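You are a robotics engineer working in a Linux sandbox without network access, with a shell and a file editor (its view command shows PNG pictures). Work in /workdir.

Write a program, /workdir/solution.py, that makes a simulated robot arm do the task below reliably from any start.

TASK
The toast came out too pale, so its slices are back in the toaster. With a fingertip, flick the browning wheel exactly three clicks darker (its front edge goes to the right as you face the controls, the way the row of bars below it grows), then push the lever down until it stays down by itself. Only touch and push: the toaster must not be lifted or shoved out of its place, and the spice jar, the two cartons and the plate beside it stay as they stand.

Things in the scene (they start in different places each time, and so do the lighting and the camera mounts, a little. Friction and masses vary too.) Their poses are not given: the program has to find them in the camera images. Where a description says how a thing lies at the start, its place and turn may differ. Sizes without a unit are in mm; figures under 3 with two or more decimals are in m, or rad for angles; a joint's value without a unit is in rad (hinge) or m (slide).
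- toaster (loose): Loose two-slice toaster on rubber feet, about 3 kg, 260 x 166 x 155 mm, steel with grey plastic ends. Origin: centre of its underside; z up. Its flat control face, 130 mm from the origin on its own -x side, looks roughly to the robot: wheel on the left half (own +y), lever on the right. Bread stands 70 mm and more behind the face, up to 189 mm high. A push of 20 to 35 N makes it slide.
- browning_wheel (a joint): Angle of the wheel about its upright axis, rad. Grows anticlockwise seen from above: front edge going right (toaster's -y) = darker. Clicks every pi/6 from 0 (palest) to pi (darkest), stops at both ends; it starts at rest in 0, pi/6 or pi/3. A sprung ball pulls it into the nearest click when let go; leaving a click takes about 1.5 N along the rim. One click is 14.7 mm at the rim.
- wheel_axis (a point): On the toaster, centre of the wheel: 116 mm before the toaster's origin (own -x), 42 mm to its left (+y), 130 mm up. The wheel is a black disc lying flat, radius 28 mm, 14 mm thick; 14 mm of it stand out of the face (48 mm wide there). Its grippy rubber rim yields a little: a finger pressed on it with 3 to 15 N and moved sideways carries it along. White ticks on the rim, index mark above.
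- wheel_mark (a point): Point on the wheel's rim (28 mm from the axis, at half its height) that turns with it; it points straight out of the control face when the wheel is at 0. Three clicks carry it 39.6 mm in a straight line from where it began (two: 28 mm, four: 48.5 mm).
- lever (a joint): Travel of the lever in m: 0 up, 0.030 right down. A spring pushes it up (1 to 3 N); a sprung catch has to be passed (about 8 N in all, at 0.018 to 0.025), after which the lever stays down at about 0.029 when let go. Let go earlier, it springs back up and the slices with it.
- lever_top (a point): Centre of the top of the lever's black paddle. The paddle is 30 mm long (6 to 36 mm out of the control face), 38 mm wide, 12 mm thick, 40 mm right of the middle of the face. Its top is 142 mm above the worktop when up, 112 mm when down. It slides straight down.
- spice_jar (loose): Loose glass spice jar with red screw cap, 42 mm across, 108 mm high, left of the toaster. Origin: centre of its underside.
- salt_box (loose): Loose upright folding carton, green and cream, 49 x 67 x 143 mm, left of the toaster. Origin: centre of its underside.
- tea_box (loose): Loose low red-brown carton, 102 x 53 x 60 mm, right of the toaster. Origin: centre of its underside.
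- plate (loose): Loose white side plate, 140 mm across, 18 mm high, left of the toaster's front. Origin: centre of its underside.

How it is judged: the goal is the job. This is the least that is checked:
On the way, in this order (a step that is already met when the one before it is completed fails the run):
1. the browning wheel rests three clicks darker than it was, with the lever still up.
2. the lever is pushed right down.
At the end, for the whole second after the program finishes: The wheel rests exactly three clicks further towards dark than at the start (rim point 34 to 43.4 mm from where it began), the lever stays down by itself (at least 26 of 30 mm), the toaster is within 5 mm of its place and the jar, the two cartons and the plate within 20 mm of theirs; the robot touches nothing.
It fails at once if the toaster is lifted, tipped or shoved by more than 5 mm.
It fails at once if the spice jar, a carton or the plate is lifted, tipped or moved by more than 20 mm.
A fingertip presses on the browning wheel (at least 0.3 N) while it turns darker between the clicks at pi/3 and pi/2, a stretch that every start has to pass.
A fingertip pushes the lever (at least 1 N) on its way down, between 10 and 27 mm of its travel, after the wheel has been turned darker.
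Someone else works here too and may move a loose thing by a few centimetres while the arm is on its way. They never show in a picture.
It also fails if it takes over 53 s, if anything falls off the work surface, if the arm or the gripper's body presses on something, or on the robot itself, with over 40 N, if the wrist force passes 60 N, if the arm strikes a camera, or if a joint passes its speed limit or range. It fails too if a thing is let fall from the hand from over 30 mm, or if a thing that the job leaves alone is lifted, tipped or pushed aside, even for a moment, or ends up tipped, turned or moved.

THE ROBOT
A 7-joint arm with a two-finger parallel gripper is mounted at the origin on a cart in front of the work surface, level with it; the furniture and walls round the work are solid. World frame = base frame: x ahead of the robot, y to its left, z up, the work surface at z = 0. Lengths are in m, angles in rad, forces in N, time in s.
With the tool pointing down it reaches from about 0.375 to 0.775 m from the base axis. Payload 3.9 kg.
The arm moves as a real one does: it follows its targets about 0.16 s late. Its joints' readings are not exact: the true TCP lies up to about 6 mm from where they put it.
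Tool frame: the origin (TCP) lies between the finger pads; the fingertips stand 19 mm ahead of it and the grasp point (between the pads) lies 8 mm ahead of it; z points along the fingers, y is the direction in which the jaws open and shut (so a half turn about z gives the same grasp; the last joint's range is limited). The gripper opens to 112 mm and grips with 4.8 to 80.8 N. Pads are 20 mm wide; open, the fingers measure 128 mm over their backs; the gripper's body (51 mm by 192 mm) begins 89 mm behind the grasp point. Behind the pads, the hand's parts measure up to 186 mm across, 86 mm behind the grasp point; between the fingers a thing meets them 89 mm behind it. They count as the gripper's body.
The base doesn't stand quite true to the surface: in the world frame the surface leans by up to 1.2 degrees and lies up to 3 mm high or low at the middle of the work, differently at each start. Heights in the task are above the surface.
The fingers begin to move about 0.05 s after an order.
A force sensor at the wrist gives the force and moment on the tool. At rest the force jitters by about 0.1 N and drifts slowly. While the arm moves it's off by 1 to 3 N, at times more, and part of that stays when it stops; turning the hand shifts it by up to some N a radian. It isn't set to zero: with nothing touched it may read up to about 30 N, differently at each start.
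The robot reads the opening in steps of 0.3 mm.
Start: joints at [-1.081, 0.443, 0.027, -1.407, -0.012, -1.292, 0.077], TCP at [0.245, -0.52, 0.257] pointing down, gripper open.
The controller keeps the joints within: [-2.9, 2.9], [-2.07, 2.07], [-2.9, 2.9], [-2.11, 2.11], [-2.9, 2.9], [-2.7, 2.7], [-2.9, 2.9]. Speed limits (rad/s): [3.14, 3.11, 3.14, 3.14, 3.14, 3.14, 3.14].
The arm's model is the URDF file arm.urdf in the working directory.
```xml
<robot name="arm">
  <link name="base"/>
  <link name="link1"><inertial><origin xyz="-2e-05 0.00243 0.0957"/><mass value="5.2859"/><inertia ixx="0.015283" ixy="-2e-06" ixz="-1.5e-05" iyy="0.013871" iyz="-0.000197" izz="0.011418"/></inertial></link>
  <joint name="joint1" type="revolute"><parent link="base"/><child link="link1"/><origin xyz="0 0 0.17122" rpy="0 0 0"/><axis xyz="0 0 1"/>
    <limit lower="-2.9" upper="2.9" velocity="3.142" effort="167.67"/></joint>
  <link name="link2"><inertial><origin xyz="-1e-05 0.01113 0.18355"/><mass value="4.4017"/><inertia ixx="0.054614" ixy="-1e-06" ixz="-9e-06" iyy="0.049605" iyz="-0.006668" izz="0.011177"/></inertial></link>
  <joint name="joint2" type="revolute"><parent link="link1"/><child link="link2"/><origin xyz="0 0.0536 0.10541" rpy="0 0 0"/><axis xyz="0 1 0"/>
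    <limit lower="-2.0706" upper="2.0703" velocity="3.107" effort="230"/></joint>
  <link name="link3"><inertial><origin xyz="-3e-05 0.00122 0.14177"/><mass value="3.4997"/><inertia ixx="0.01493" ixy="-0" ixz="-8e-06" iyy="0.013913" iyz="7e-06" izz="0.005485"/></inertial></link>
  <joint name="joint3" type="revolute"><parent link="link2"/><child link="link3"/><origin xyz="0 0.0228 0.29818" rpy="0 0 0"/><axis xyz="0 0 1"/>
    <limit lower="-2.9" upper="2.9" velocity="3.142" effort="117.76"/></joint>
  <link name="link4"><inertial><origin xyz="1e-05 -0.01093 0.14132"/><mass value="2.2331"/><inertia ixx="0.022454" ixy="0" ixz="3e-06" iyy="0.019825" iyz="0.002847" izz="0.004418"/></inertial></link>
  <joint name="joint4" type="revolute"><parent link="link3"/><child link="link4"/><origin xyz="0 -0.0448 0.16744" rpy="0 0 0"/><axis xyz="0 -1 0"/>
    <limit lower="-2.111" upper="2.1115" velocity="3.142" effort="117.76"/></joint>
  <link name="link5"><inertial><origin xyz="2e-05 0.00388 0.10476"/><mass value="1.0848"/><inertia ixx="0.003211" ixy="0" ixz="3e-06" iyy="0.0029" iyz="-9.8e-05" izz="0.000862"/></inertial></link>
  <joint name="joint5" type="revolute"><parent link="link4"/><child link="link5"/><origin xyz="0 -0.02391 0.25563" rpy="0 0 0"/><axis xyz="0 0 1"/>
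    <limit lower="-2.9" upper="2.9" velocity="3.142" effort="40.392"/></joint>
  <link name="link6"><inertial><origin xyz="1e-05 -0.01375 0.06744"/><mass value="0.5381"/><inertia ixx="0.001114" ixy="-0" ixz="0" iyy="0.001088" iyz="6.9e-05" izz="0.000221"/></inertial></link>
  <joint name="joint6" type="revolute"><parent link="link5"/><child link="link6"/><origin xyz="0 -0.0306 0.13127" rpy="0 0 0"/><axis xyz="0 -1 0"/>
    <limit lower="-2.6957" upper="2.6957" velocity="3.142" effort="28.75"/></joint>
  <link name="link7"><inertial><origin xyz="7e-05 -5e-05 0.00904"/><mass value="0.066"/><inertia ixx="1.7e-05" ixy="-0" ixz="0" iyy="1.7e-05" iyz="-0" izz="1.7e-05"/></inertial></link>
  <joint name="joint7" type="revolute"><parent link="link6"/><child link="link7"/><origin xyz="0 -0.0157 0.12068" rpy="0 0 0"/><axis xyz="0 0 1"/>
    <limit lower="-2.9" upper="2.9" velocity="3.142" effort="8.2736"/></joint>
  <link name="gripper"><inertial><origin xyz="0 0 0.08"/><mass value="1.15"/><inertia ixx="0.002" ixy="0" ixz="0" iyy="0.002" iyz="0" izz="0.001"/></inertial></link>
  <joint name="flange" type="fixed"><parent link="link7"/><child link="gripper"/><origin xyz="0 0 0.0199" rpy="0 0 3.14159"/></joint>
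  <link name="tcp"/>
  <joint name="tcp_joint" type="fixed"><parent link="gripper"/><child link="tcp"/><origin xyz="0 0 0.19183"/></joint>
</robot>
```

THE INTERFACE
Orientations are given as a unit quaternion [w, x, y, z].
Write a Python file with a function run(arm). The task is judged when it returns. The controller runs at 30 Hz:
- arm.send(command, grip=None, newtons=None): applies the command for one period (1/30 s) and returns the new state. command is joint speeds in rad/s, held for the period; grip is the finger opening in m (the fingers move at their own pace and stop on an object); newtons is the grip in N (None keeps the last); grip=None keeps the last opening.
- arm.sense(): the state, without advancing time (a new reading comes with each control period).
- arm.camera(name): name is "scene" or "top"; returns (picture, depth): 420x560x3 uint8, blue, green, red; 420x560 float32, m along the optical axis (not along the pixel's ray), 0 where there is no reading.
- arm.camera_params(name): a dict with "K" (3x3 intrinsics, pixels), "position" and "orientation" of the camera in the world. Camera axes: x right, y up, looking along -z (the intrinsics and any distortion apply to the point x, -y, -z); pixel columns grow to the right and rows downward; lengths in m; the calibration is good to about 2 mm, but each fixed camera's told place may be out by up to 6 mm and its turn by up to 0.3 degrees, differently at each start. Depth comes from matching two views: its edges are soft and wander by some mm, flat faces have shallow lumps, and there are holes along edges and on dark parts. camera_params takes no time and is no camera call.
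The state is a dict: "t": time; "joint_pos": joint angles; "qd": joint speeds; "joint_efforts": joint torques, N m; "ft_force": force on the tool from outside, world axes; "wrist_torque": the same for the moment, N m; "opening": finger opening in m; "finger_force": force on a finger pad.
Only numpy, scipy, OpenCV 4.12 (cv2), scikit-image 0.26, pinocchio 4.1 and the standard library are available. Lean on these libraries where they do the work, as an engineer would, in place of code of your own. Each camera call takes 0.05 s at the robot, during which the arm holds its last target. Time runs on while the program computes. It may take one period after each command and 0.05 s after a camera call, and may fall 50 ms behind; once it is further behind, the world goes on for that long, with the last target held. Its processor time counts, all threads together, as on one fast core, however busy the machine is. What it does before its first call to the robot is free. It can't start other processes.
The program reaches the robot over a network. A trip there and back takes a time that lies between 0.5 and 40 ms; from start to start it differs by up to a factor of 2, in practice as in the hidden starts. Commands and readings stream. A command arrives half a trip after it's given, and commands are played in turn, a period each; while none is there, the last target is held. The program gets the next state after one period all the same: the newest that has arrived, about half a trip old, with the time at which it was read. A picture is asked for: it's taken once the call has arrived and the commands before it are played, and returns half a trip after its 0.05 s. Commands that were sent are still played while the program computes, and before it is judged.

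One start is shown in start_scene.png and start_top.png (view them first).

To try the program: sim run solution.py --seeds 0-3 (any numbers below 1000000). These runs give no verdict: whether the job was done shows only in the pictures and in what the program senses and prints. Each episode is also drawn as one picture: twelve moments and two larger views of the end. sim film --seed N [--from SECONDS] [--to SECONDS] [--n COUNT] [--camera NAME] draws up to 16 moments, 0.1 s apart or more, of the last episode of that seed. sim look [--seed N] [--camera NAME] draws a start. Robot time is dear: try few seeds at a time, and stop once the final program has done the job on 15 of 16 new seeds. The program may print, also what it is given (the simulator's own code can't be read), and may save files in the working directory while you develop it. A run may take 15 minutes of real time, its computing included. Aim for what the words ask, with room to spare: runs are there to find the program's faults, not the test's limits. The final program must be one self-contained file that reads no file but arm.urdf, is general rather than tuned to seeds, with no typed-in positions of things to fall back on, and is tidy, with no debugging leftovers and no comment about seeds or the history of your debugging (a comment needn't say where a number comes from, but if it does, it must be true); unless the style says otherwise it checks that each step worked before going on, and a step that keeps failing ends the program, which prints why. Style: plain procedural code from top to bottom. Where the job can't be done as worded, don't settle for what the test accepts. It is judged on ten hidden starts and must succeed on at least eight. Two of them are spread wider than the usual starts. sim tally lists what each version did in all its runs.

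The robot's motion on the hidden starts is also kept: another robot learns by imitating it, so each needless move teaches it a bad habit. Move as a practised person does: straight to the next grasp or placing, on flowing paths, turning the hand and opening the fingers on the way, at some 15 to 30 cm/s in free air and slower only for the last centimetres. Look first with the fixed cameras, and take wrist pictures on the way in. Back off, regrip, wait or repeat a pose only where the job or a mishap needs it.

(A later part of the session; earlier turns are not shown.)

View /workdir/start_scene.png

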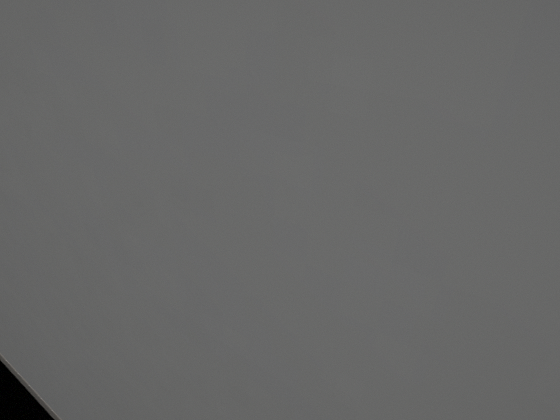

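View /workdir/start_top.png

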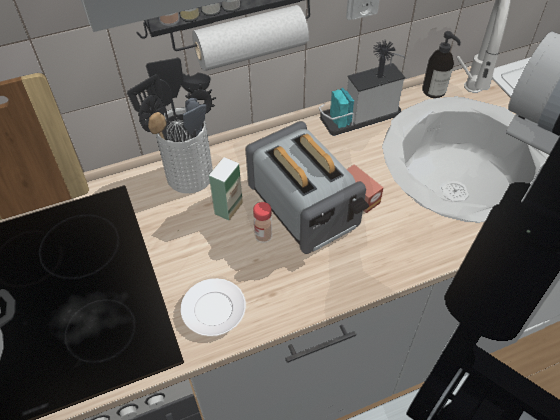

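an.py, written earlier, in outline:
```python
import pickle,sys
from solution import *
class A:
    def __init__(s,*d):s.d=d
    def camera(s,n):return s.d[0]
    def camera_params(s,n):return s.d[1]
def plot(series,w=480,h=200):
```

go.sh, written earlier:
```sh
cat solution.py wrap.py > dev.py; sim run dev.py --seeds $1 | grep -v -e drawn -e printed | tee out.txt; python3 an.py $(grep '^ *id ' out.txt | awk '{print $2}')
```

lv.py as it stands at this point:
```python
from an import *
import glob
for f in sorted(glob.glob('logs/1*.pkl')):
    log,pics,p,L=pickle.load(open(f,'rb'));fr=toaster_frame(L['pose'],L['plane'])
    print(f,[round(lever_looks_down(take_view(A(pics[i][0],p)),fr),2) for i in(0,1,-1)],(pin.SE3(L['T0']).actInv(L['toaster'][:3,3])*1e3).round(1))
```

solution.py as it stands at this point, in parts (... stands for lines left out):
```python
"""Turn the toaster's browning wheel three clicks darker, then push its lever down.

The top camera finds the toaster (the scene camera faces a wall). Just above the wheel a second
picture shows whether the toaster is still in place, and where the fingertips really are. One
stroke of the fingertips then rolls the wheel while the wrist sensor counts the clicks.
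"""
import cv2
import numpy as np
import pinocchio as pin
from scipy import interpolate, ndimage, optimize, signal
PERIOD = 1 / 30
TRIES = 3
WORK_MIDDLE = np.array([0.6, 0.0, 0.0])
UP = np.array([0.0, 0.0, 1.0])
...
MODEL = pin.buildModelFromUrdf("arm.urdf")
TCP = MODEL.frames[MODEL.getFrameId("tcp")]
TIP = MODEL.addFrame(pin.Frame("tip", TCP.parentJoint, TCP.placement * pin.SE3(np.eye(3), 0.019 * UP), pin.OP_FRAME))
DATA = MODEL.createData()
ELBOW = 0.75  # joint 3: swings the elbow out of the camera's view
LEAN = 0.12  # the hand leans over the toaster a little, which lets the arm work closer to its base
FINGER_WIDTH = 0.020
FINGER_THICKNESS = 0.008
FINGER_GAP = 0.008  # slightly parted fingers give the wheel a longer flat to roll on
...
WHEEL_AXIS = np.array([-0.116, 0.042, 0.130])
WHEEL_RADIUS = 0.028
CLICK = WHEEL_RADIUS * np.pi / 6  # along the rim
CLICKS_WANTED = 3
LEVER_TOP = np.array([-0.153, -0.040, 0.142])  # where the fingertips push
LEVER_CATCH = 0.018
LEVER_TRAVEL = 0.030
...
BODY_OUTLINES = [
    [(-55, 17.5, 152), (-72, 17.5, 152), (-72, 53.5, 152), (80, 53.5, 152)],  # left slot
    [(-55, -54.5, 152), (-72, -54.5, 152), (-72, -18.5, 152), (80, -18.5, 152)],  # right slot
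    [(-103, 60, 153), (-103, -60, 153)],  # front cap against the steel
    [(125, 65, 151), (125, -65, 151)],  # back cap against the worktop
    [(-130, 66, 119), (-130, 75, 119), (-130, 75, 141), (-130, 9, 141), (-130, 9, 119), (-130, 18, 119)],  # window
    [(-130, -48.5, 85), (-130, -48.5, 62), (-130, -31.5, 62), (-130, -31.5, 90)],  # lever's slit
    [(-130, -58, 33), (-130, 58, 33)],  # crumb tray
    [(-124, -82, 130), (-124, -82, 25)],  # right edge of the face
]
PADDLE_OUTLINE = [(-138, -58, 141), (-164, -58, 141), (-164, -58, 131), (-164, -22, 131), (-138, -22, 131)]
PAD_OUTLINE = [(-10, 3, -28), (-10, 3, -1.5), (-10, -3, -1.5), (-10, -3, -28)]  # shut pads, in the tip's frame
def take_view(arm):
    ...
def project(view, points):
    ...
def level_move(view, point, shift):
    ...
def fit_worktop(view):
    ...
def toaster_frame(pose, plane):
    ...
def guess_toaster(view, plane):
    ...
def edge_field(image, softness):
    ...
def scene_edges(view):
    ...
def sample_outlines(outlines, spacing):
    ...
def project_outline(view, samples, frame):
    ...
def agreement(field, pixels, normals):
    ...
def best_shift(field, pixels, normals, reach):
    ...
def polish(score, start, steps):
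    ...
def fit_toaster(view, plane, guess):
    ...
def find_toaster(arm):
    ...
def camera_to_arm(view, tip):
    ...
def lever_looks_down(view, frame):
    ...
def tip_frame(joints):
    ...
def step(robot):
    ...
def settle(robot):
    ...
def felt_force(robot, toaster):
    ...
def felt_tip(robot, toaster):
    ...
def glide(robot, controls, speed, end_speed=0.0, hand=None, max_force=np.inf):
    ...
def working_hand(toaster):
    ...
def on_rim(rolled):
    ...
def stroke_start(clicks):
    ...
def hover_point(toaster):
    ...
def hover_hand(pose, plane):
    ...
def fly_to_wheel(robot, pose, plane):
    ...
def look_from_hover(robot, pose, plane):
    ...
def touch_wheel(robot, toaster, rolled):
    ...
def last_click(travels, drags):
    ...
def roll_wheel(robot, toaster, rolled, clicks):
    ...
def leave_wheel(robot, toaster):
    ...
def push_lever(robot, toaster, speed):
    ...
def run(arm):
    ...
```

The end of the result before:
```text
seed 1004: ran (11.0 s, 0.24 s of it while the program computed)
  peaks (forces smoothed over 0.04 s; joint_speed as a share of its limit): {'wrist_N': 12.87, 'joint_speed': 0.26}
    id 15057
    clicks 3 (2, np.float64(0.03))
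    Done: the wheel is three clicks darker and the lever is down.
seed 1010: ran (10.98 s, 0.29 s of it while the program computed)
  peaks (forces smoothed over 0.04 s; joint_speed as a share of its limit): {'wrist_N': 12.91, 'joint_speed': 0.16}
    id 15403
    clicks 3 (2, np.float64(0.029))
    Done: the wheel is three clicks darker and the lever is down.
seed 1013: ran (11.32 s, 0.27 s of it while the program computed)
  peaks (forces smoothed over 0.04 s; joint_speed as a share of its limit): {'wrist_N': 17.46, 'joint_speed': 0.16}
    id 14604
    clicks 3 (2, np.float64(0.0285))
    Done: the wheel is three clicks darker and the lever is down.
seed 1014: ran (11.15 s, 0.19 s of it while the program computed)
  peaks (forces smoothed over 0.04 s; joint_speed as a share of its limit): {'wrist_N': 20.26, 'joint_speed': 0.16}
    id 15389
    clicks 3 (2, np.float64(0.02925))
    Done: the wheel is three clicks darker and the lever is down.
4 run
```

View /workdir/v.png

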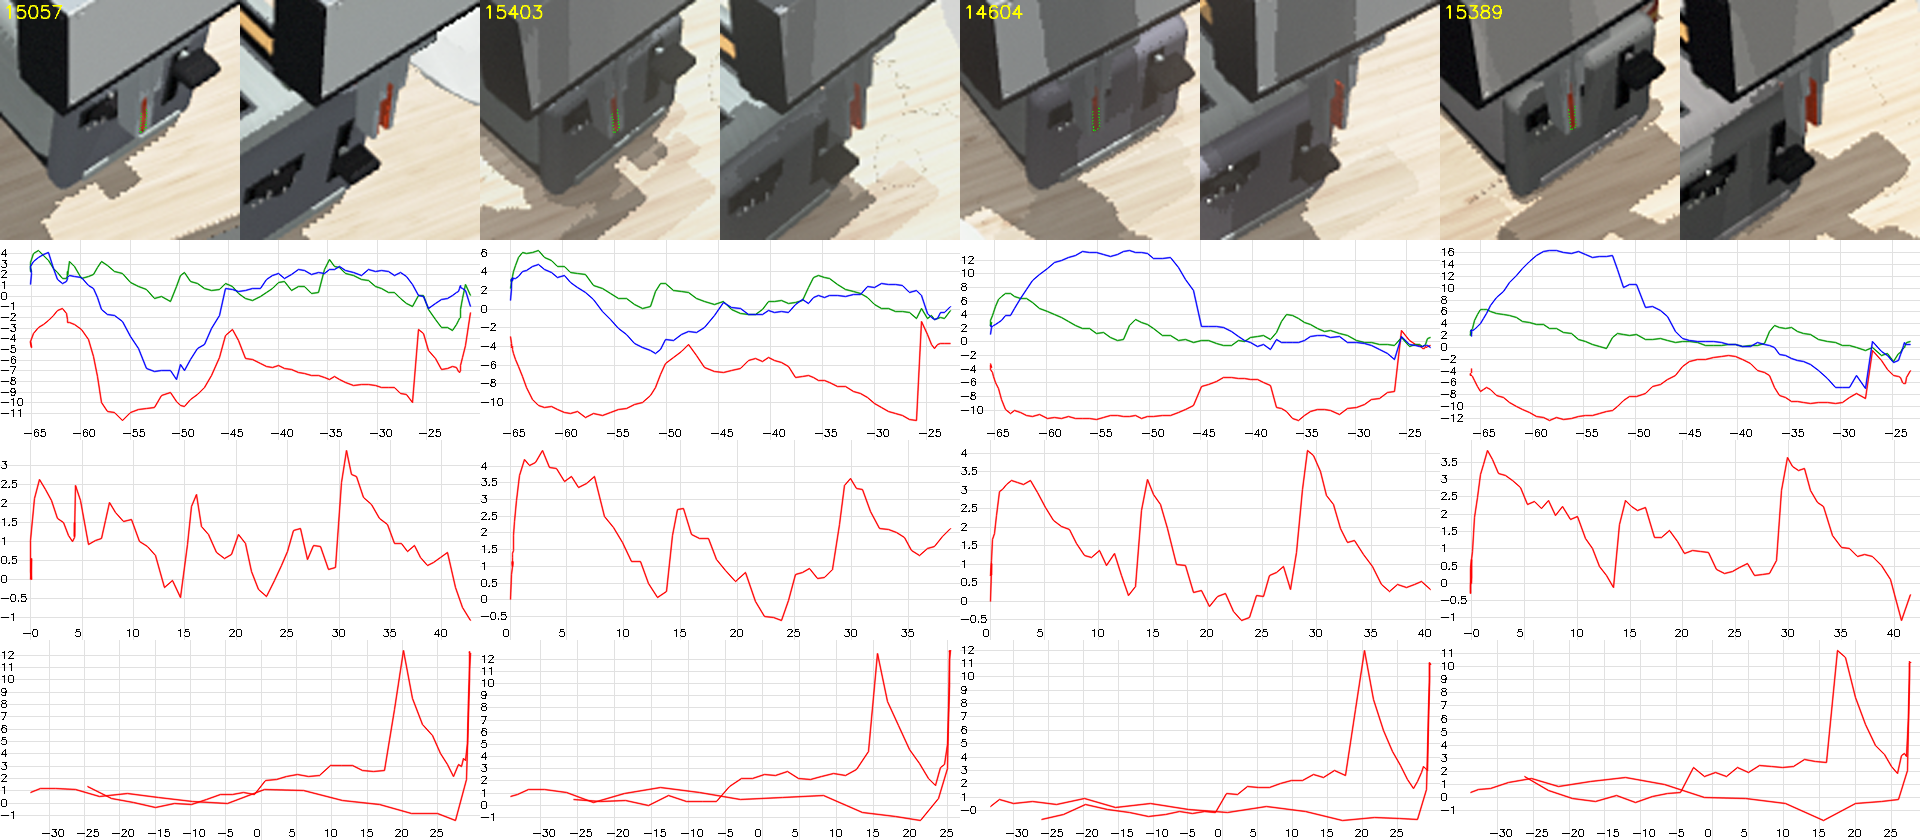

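```bash
cd /workdir; rm -f logs/*; bash go.sh 2000-2007 | grep -v -e fit -e pad -e ' id' | paste - - - - | sed 's/peaks.*{/{/'; cp v.png v1.png; bash go.sh 2008-2015 | grep -v -e fit -e pad -e ' id'| paste - - - - | sed 's/peaks.*{/{/'
python3 - <<'E'
from an import *
import glob
I=[]
for f in sorted(glob.glob('logs/1*.pkl')):
    log,pics,p,L=pickle.load(open(f,'rb'));a,b=[cv2.cvtColor(pics[i][0][0],6)[100:370,120:460] for i in(0,-1)];I.append(np.dstack([a,a,b]))
    T=pin.SE3(L['toaster']);S=[s for q,s in log if L['t1']<s['t']<L['t2']];F=np.array([(s['ft_force']-L['tare'])@T.rotation for s in S])
    print(f,'max level force %.1f'%np.linalg.norm(F[:,:2],axis=1).max(),'lever %.2f'%lever_looks_down(take_view(A(pics[-1][0],p)),toaster_frame(L['pose'],L['plane'])),len(pics))
while len(I)<16:I.append(I[0]*0)
cv2.imwrite('v2.png',np.vstack([np.hstack(I[i:i+4]) for i in range(0,16,4)]))
E
```

View /workdir/v1.png

View /workdir/v.png

View /workdir/v2.png

```text
seed 2000: ran (10.82 s, 0.23 s of it while the program computed)	  {'wrist_N': 19.62, 'joint_speed': 0.17}	    clicks 3 (2, np.float64(0.02875))	    Done: the wheel is three clicks darker and the lever is down.
seed 2001: ran (11.32 s, 0.27 s of it while the program computed)	  {'wrist_N': 22.62, 'joint_speed': 0.16}	    clicks 3 (2, np.float64(0.029))	    Done: the wheel is three clicks darker and the lever is down.
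seed 2002: ran (11.08 s, 0.23 s of it while the program computed)	  {'wrist_N': 18.73, 'joint_speed': 0.17}	    clicks 3 (2, np.float64(0.0285))	    Done: the wheel is three clicks darker and the lever is down.
seed 2003: ran (10.97 s, 0.24 s of it while the program computed)	  {'wrist_N': 21.68, 'joint_speed': 0.17}	    clicks 3 (2, np.float64(0.02875))	    Done: the wheel is three clicks darker and the lever is down.
seed 2004: ran (11.26 s, 0.53 s of it while the program computed)	  {'wrist_N': 12.86, 'joint_speed': 0.16}	    clicks 3 (2, np.float64(0.029))	    Done: the wheel is three clicks darker and the lever is down.
seed 2005: ran (10.87 s, 0.22 s of it while the program computed)	  {'wrist_N': 13.44, 'joint_speed': 0.2}	    clicks 3 (2, np.float64(0.02925))	    Done: the wheel is three clicks darker and the lever is down.
seed 2006: ran (11.07 s, 0.21 s of it while the program computed)	  {'wrist_N': 22.22, 'joint_speed': 0.17}	    clicks 3 (2, np.float64(0.02875))	    Done: the wheel is three clicks darker and the lever is down.
seed 2007: ran (11.25 s, 0.16 s of it while the program computed)	  {'wrist_N': 20.26, 'joint_speed': 0.17}	    clicks 3 (2, np.float64(0.029))	    Done: the wheel is three clicks darker and the lever is down.
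8 run			
seed 2008: ran (11.31 s, 0.22 s of it while the program computed)	  {'wrist_N': 20.28, 'joint_speed': 0.16}	    clicks 3 (2, np.float64(0.029))	    Done: the wheel is three clicks darker and the lever is down.
seed 2009: ran (11.44 s, 0.32 s of it while the program computed)	  {'wrist_N': 14.76, 'joint_speed': 0.15}	    clicks 3 (2, np.float64(0.029500000000000002))	    Done: the wheel is three clicks darker and the lever is down.
seed 2010: ran (11.49 s, 0.33 s of it while the program computed)	  {'wrist_N': 19.44, 'joint_speed': 0.17}	    clicks 3 (2, np.float64(0.029))	    Done: the wheel is three clicks darker and the lever is down.
seed 2011: ran (11.37 s, 0.45 s of it while the program computed)	  {'wrist_N': 22.3, 'joint_speed': 0.17}	    clicks 3 (2, np.float64(0.02875))	    Done: the wheel is three clicks darker and the lever is down.
seed 2012: ran (11.84 s, 0.72 s of it while the program computed)	  {'wrist_N': 21.12, 'joint_speed': 0.16}	    clicks 3 (2, np.float64(0.029))	    Done: the wheel is three clicks darker and the lever is down.
seed 2013: ran (10.95 s, 0.39 s of it while the program computed)	  {'wrist_N': 21.41, 'joint_speed': 0.17}	    clicks 3 (2, np.float64(0.02925))	    Done: the wheel is three clicks darker and the lever is down.
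seed 2014: ran (11.29 s, 0.2 s of it while the program computed)	  {'wrist_N': 21.85, 'joint_speed': 0.16}	    clicks 3 (2, np.float64(0.029))	    Done: the wheel is three clicks darker and the lever is down.
seed 2015: ran (11.35 s, 0.29 s of it while the program computed)	  {'wrist_N': 23.02, 'joint_speed': 0.15}	    clicks 3 (2, np.float64(0.029))	    Done: the wheel is three clicks darker and the lever is down.
8 run			
logs/11121.pkl max level force 12.5 lever 0.68 3
logs/12347.pkl max level force 13.6 lever 0.68 3
logs/12824.pkl max level force 15.8 lever 0.76 3
logs/13525.pkl max level force 15.4 lever 0.58 3
logs/13534.pkl max level force 14.9 lever 0.38 3
logs/13544.pkl max level force 13.7 lever 0.59 3
logs/14199.pkl max level force 14.2 lever 0.62 3
logs/14533.pkl max level force 14.6 lever 0.52 3
logs/14611.pkl max level force 15.0 lever 0.46 3
logs/14693.pkl max level force 13.2 lever 0.84 3
logs/14694.pkl max level force 9.4 lever 0.56 3
logs/14894.pkl max level force 11.7 lever 0.64 3
logs/15080.pkl max level force 14.2 lever 0.72 3
logs/15838.pkl max level force 14.3 lever 0.46 3
logs/16018.pkl max level force 14.1 lever 0.76 3
logs/16287.pkl max level force 13.7 lever 0.61 3
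```

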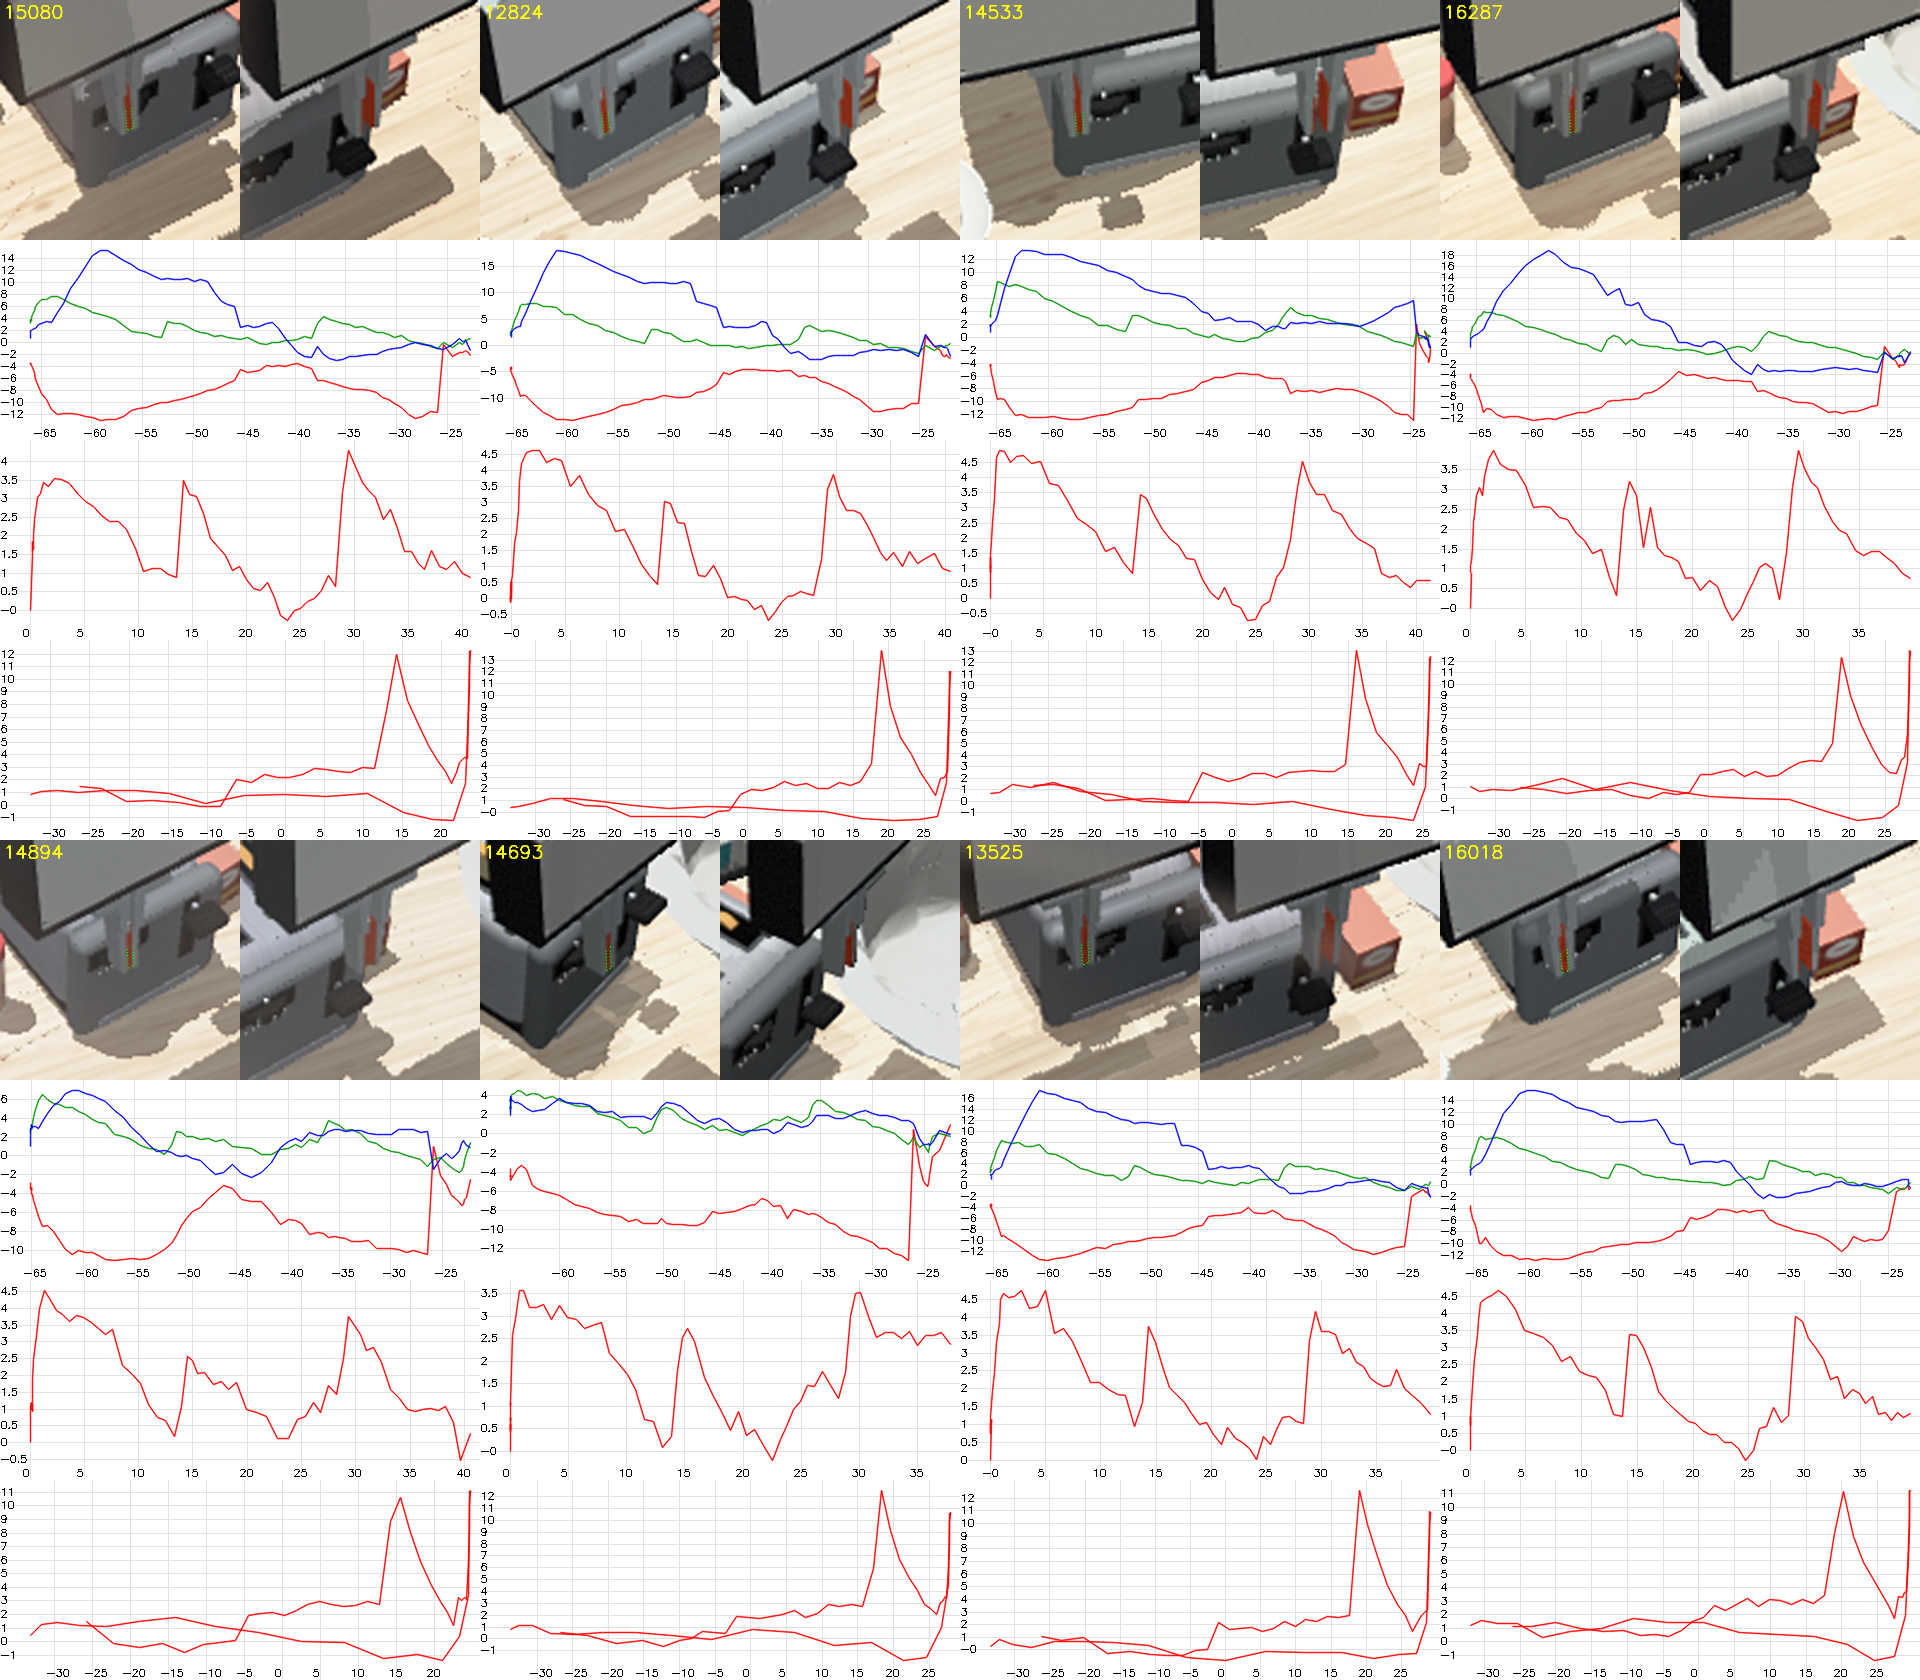

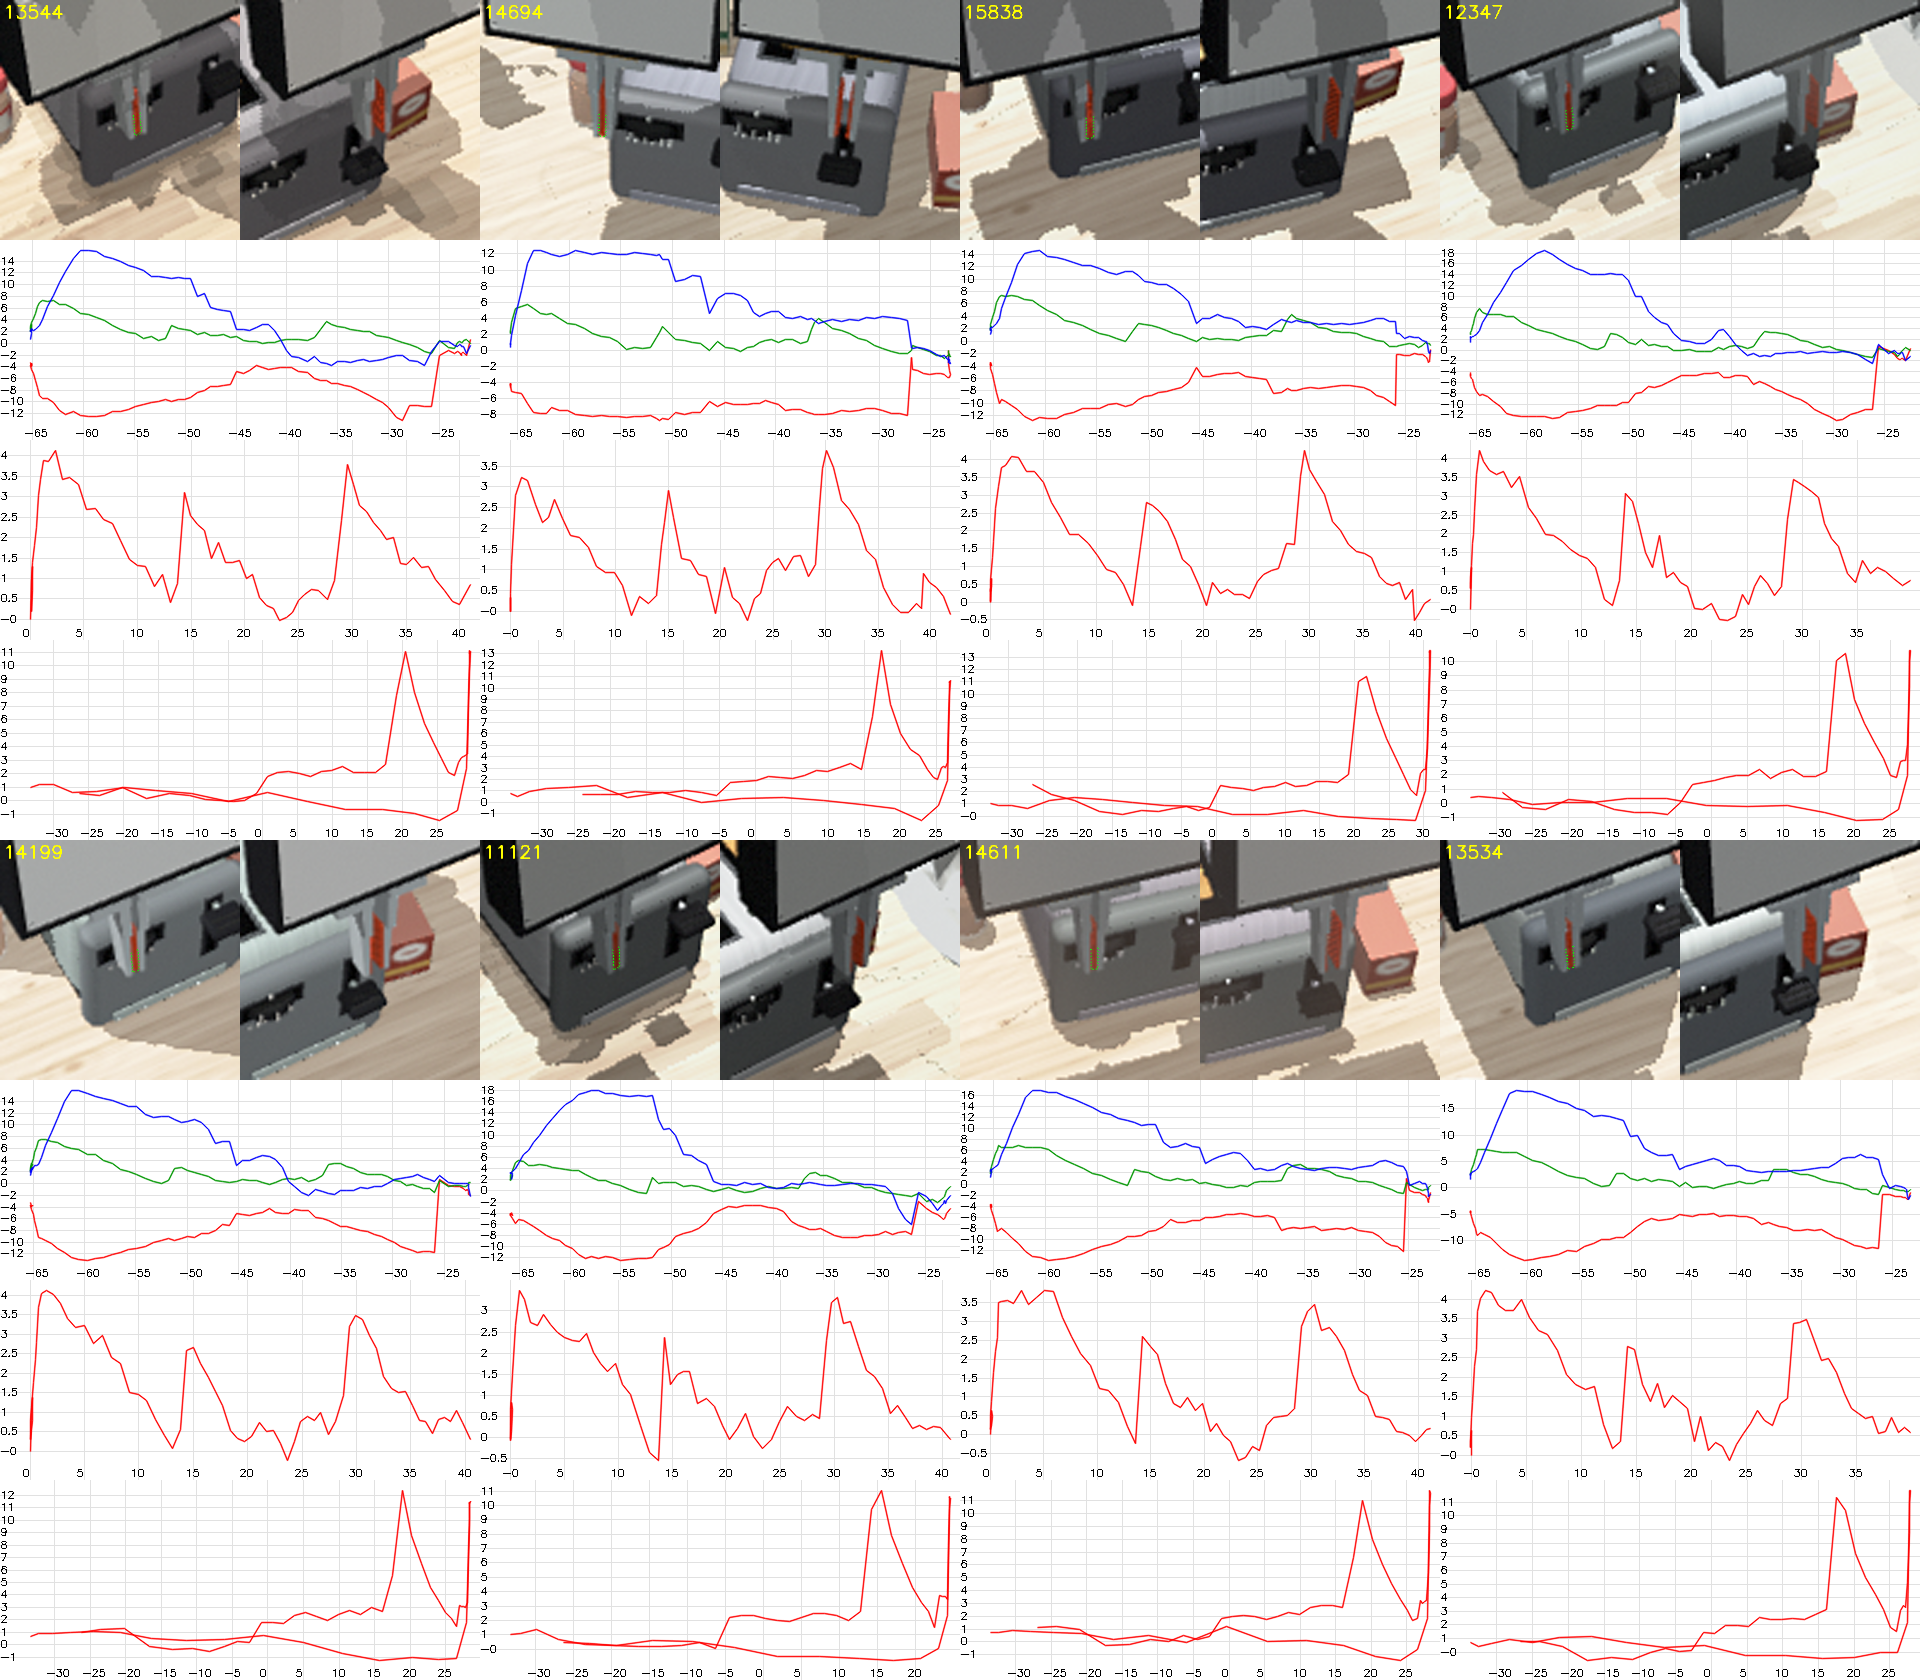

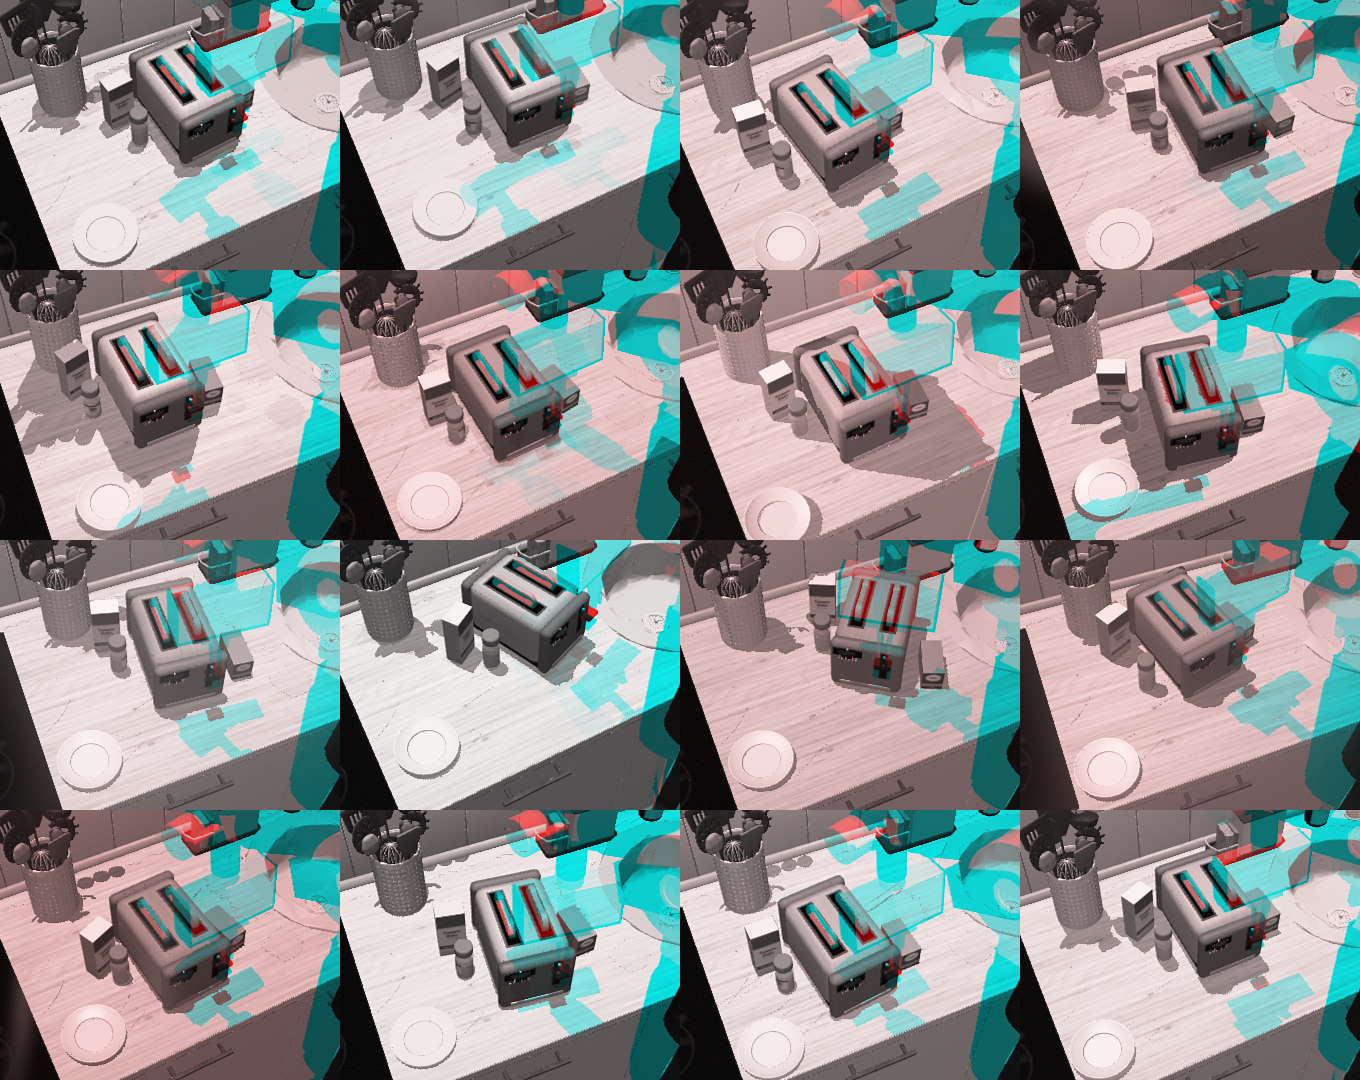

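```bash
cd /workdir; sed -i 's/(the scene camera faces a wall)/(the scene camera is blocked)/' solution.py; sim run solution.py --seeds 2016; mkdir -p dev; mv $(ls | grep -v -x -e solution.py -e arm.urdf -e start_scene.png -e start_top.png -e pics -e dev) dev/; awk 'length>120' solution.py; sed -n '275,460p' solution.py; sim tally | tail -8
```

```text
seed 2016: ran (11.14 s, 0.19 s of it while the program computed)
  peaks (forces smoothed over 0.04 s; joint_speed as a share of its limit): {'wrist_N': 16.07, 'joint_speed': 0.17}
  printed:
    Done: the wheel is three clicks darker and the lever is down.
seed 2016 drawn, picture: /workdir/pics/film_93_2016.png
1 run
        robot["elbow"] = first_elbow + share * (ELBOW - first_elbow)
        step(robot)
        if np.linalg.norm(robot["state"]["ft_force"] - robot["tare"]) > max_force:
            return False
    return True


def working_hand(toaster):
    """Fingers down and side by side along the control face."""
    return toaster.rotation @ pin.exp3(np.array([0, LEAN, 0])) @ np.diag([1, -1, -1])


# ---------------------------------------------------------------- the wheel

def on_rim(rolled):
    """Place of the tip and the rim's outward normal when the fingers have rolled so far right of the middle.

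    The rim rolls across the fingers' flat; beyond it, a finger's corner goes round with the rim.
    """
    half_flat = FINGER_THICKNESS + FINGER_GAP / 2
    on_flat = np.clip(rolled, -half_flat, half_flat)
    angle = (rolled - on_flat) / WHEEL_RADIUS
    outward = np.array([-np.cos(angle), -np.sin(angle), 0])
    into_gap = 0.0007 * np.exp(-(rolled / (0.6 * FINGER_GAP)) ** 2)  # the rim dips in between the fingers
    into_rubber = min(0.25 * max(rolled - half_flat, 0), 0.003)  # the trailing corner sinks in deeper
    from_contact = [into_gap - FINGER_WIDTH / 2 - 0.017 * LEAN, -on_flat, -0.010]
    return WHEEL_AXIS + (WHEEL_RADIUS - into_rubber) * outward + from_contact, outward


def stroke_start(clicks):
    """A little left of an even stroke, since the grip on the rim fades towards the right."""
    return -(clicks / 2 + 0.13) * CLICK


def hover_point(toaster):
    """Before the wheel and higher than the toaster's body, so that it is safe wherever the toaster stands."""
    tip, outward = on_rim(stroke_start(CLICKS_WANTED))
    return toaster.act(tip + 0.025 * outward + 0.06 * UP)


def hover_hand(pose, plane):
    """The working hand, but not turned so far left that the camera loses sight of the pads."""
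    return working_hand(toaster_frame([*pose[:2], min(pose[2], 0.3)], plane))


def fly_to_wheel(robot, pose, plane):
    """One sweep round the base that comes in along the control face."""
    toaster = toaster_frame(pose, plane)
    start, goal = robot["tip"], hover_point(toaster)
    bulge = start + 0.3 * (goal - start) + 0.02 * UP
    bulge[:2] *= np.linalg.norm(start[:2]) / np.linalg.norm(bulge[:2])
    glide(robot, [bulge, goal + toaster.rotation @ [0, -0.12, 0.06], goal], 0.3, hand=hover_hand(pose, plane))


def look_from_hover(robot, pose, plane):
    """Look again and follow the toaster if it was moved. Returns its pose and its frame for the arm, or None."""
    for _ in range(TRIES + 1):
        settle(robot)
        before = robot["state"]
        view = take_view(robot["arm"])
        after = robot["arm"].sense()
        robot["tare"] = after["ft_force"]
        seen, score = fit_toaster(view, plane, pose)
        if score < 0.2:
            continue
        pose, toaster = seen, toaster_frame(seen, plane)
        goal = hover_point(toaster)
        if np.linalg.norm(goal - robot["tip"]) < 0.012:
            toaster.translation += camera_to_arm(view, tip_frame((before["joint_pos"] + after["joint_pos"]) / 2))
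            return pose, toaster
        print("The toaster has been moved; following it.")
        glide(robot, [goal], 0.2, hand=hover_hand(pose, plane))
    return pose, None


def touch_wheel(robot, toaster, rolled):
    """Swoop down until the rim is felt, and move the toaster's frame to fit. False if the rim isn't there."""
    tip, outward = on_rim(rolled)
    robot["opening"] = FINGER_GAP
    swoop = [tip + 0.024 * outward + 0.01 * UP, tip + 0.02 * outward, tip + 0.009 * outward]
    if not glide(robot, [toaster.act(p) for p in swoop], 0.15, 0.02, working_hand(toaster), max_force=9):
        return False
    forces = []
    for gap in np.arange(0.009, -0.018, -0.02 * PERIOD)[1:]:
        robot["tip"] = toaster.act(tip + gap * outward)
        step(robot)
        forces.append(robot["state"]["ft_force"])
        if len(forces) == 6:  # the hand has stopped turning and is still clear of the rim
            robot["tare"] = np.mean(forces[3:], axis=0)
        if len(forces) > 6 and felt_force(robot, toaster) @ outward > 2:
            beyond = (felt_tip(robot, toaster) - tip) @ outward + 0.0014  # the rubber has yielded by now
            toaster.translation += toaster.rotation @ outward * beyond
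            return abs(beyond) < 0.009
    return False


def last_click(travels, drags):
    """How many clicks the wheel had made at the last one felt, and the travel there.

    As the ball drops into a click, it stops pulling and starts to resist: a step up in the drag.
    """
    cell, half_window = 0.00025, 5
    grid = np.arange(0, travels[-1], cell)
    drag = np.interp(grid, np.maximum.accumulate(travels), drags)
    steps = ndimage.correlate1d(drag, np.repeat([-1, 1], half_window) / half_window, mode="nearest")
    steps[grid < 0.6 * CLICK] = 0
    count, place = 0, 0.0
    for peak in signal.find_peaks(steps, height=1.35, distance=0.72 * CLICK / cell)[0]:
        count += max(1, int((grid[peak] - place) / CLICK + 0.25))
        place = grid[peak]
    return count, place


def roll_wheel(robot, toaster, rolled, clicks):
    """Stroke the rim to the right with a steady press. Returns the number of clicks it has gone on."""
    travels, drags, presses = [0.0], [0.0], [0.0]
    gap, pace, to_go = -0.0015, 0.0, clicks * CLICK
    previous = felt_tip(robot, toaster)
    while to_go > 0 and rolled < 2.1 * CLICK:
        pace = min(pace + 0.06 * PERIOD, 0.02)
        rolled += pace * PERIOD
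        tip, outward = on_rim(rolled)
        robot["tip"] = toaster.act(tip + gap * outward)
        step(robot)
        here, force = felt_tip(robot, toaster), felt_force(robot, toaster)
        if np.linalg.norm(force[:2]) > 22:
            break
        outward = on_rim(rolled - pace * 0.16)[1]  # the arm is this far behind
        along = np.cross(UP, outward)
        travels.append(travels[-1] + (here - previous) @ along)
        drags.append(-force @ along)
        presses.append(force @ outward)
        previous = here
        least = np.interp(travels[-1], [0, 0.003], [4.5, 7.5])
        most = 10.5 if rolled < FINGER_GAP else 8.0  # easing off before the gap is passed would lose the grip
        gap += 0.0009 * (presses[-1] - np.clip(presses[-1], least, most)) * PERIOD
        count, place = last_click(travels, drags)
        to_go = (clicks - count) * CLICK - (travels[-1] - place) - (tip - here) @ along
    count, place = last_click(travels, drags)
    if count == 0 and travels[-1] > 1.6 * CLICK:
        return 0
    carried = np.sum(np.diff(travels) * ((np.array(travels) > place) & (np.array(presses) > 1))[1:])
    settle(robot)
    if presses[-1] > 1:
        carried += (felt_tip(robot, toaster) - previous) @ np.cross(UP, outward)
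    return count + round(carried / CLICK)


def leave_wheel(robot, toaster):
    """Control points that take the tip straight off the rim and then up."""
    here = toaster.actInv(robot["tip"])
    return [toaster.act(here + [-0.025, 0, 0]), toaster.act(here + [-0.02, 0, 0.055])]


# ---------------------------------------------------------------- the lever

def push_lever(robot, toaster, speed):
    """Push down through the catch to the stop, then lift off. True if both were felt."""
    depth = LEVER_TOP[2] - toaster.actInv(robot["tip"])[2]
    stop, bottomed = None, False
    while depth < LEVER_TRAVEL + 0.014 and not bottomed:
        depth += (speed if stop is None else np.clip(8 * (stop - depth), 0.008, speed)) * PERIOD
        robot["tip"] = toaster.act(LEVER_TOP - depth * UP)
        step(robot)
        felt_depth, push = LEVER_TOP[2] - felt_tip(robot, toaster)[2], felt_force(robot, toaster)[2]
        if push > 25:
            break
        if stop is None and push > 5.5 and felt_depth > LEVER_CATCH - 0.012:
            stop = felt_depth + LEVER_TRAVEL - LEVER_CATCH - 0.001
        bottomed = stop is not None and felt_depth > stop - 0.003 and push > 6
    glide(robot, [toaster.act(LEVER_TOP + 0.01 * UP), toaster.act(LEVER_TOP + [-0.008, 0, 0.035])], 0.15)
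    return bottomed


# ---------------------------------------------------------------- the job

def run(arm):
    state = arm.sense()
    tip = tip_frame(state["joint_pos"])
    robot = {"arm": arm, "state": state, "joints": np.array(state["joint_pos"]), "tare": state["ft_force"],
             "tip": tip.translation, "hand": tip.rotation, "elbow": state["joint_pos"][2], "opening": 0.0}

    plane, pose = find_toaster(arm)
    if pose is None:
        print("Stopped: the toaster is not to be seen.")
        return
version 13, dev.py: 3 runs, on seeds 0-2; peak wrist force 19 N, highest fall 0 mm, largest shift of a thing to be left alone 0 mm
version 14, dev.py: 1 runs, on seeds 2; peak wrist force 19 N, highest fall 0 mm, largest shift of a thing to be left alone 0 mm
version 15, dev.py: 1 runs, on seeds 2; peak wrist force 18 N, highest fall 0 mm, largest shift of a thing to be left alone 0 mm
version 16, dev.py: 2 runs, on seeds 0-1; peak wrist force 18 N, highest fall 0 mm, largest shift of a thing to be left alone 0 mm
version 17, dev.py: 16 runs, on seeds 1000-1015; peak wrist force 20 N, highest fall 0 mm, largest shift of a thing to be left alone 1 mm
version 18, solution.py: 1 runs, on seeds 1016; peak wrist force 12 N, highest fall 0 mm, largest shift of a thing to be left alone 0 mm
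version 19, dev.py: 20 runs, on seeds 1004,1010,1013-1014,2000-2015; peak wrist force 23 N, highest fall 0 mm, largest shift of a thing to be left alone 1 mm
version 20, solution.py as it stands: 1 runs, on seeds 2016; peak wrist force 16 N, highest fall 0 mm, largest shift of a thing to be left alone 0 mm
```

```bash
cd /workdir; python3 -B -c "
from solution import *
print(last_click([0,-1e-4],[0,0]),last_click([0,0.],[0,0]),last_click([0,1e-4],[0,1]))"; sim tally | cut -c1-170; ls
```

```text
(0, 0.0) (0, 0.0) (0, 0.0)
versions 1-8: 32 runs
version 9, dev.py: 1 runs, on seeds 0; peak wrist force 25 N, highest fall 0 mm, largest shift of a thing to be left alone 0 mm
version 10, dev.py: 3 runs, on seeds 0-2; peak wrist force 21 N, highest fall 0 mm, largest shift of a thing to be left alone 0 mm
version 11, dev.py: 4 runs, on seeds 3,8,16,18; peak wrist force 18 N, highest fall 0 mm, largest shift of a thing to be left alone 0 mm
version 12, dev.py: 8 runs, on seeds 4-7,9-10,12,19; peak wrist force 19 N, highest fall 0 mm, largest shift of a thing to be left alone 2 mm
version 13, dev.py: 3 runs, on seeds 0-2; peak wrist force 19 N, highest fall 0 mm, largest shift of a thing to be left alone 0 mm
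version 14, dev.py: 1 runs, on seeds 2; peak wrist force 19 N, highest fall 0 mm, largest shift of a thing to be left alone 0 mm
version 15, dev.py: 1 runs, on seeds 2; peak wrist force 18 N, highest fall 0 mm, largest shift of a thing to be left alone 0 mm
version 16, dev.py: 2 runs, on seeds 0-1; peak wrist force 18 N, highest fall 0 mm, largest shift of a thing to be left alone 0 mm
version 17, dev.py: 16 runs, on seeds 1000-1015; peak wrist force 20 N, highest fall 0 mm, largest shift of a thing to be left alone 1 mm
version 18, solution.py: 1 runs, on seeds 1016; peak wrist force 12 N, highest fall 0 mm, largest shift of a thing to be left alone 0 mm
version 19, dev.py: 20 runs, on seeds 1004,1010,1013-1014,2000-2015; peak wrist force 23 N, highest fall 0 mm, largest shift of a thing to be left alone 1 mm
version 20, solution.py as it stands: 1 runs, on seeds 2016; peak wrist force 16 N, highest fall 0 mm, largest shift of a thing to be left alone 0 mm
arm.urdf
dev
pics
solution.py
start_scene.png
start_top.png
```

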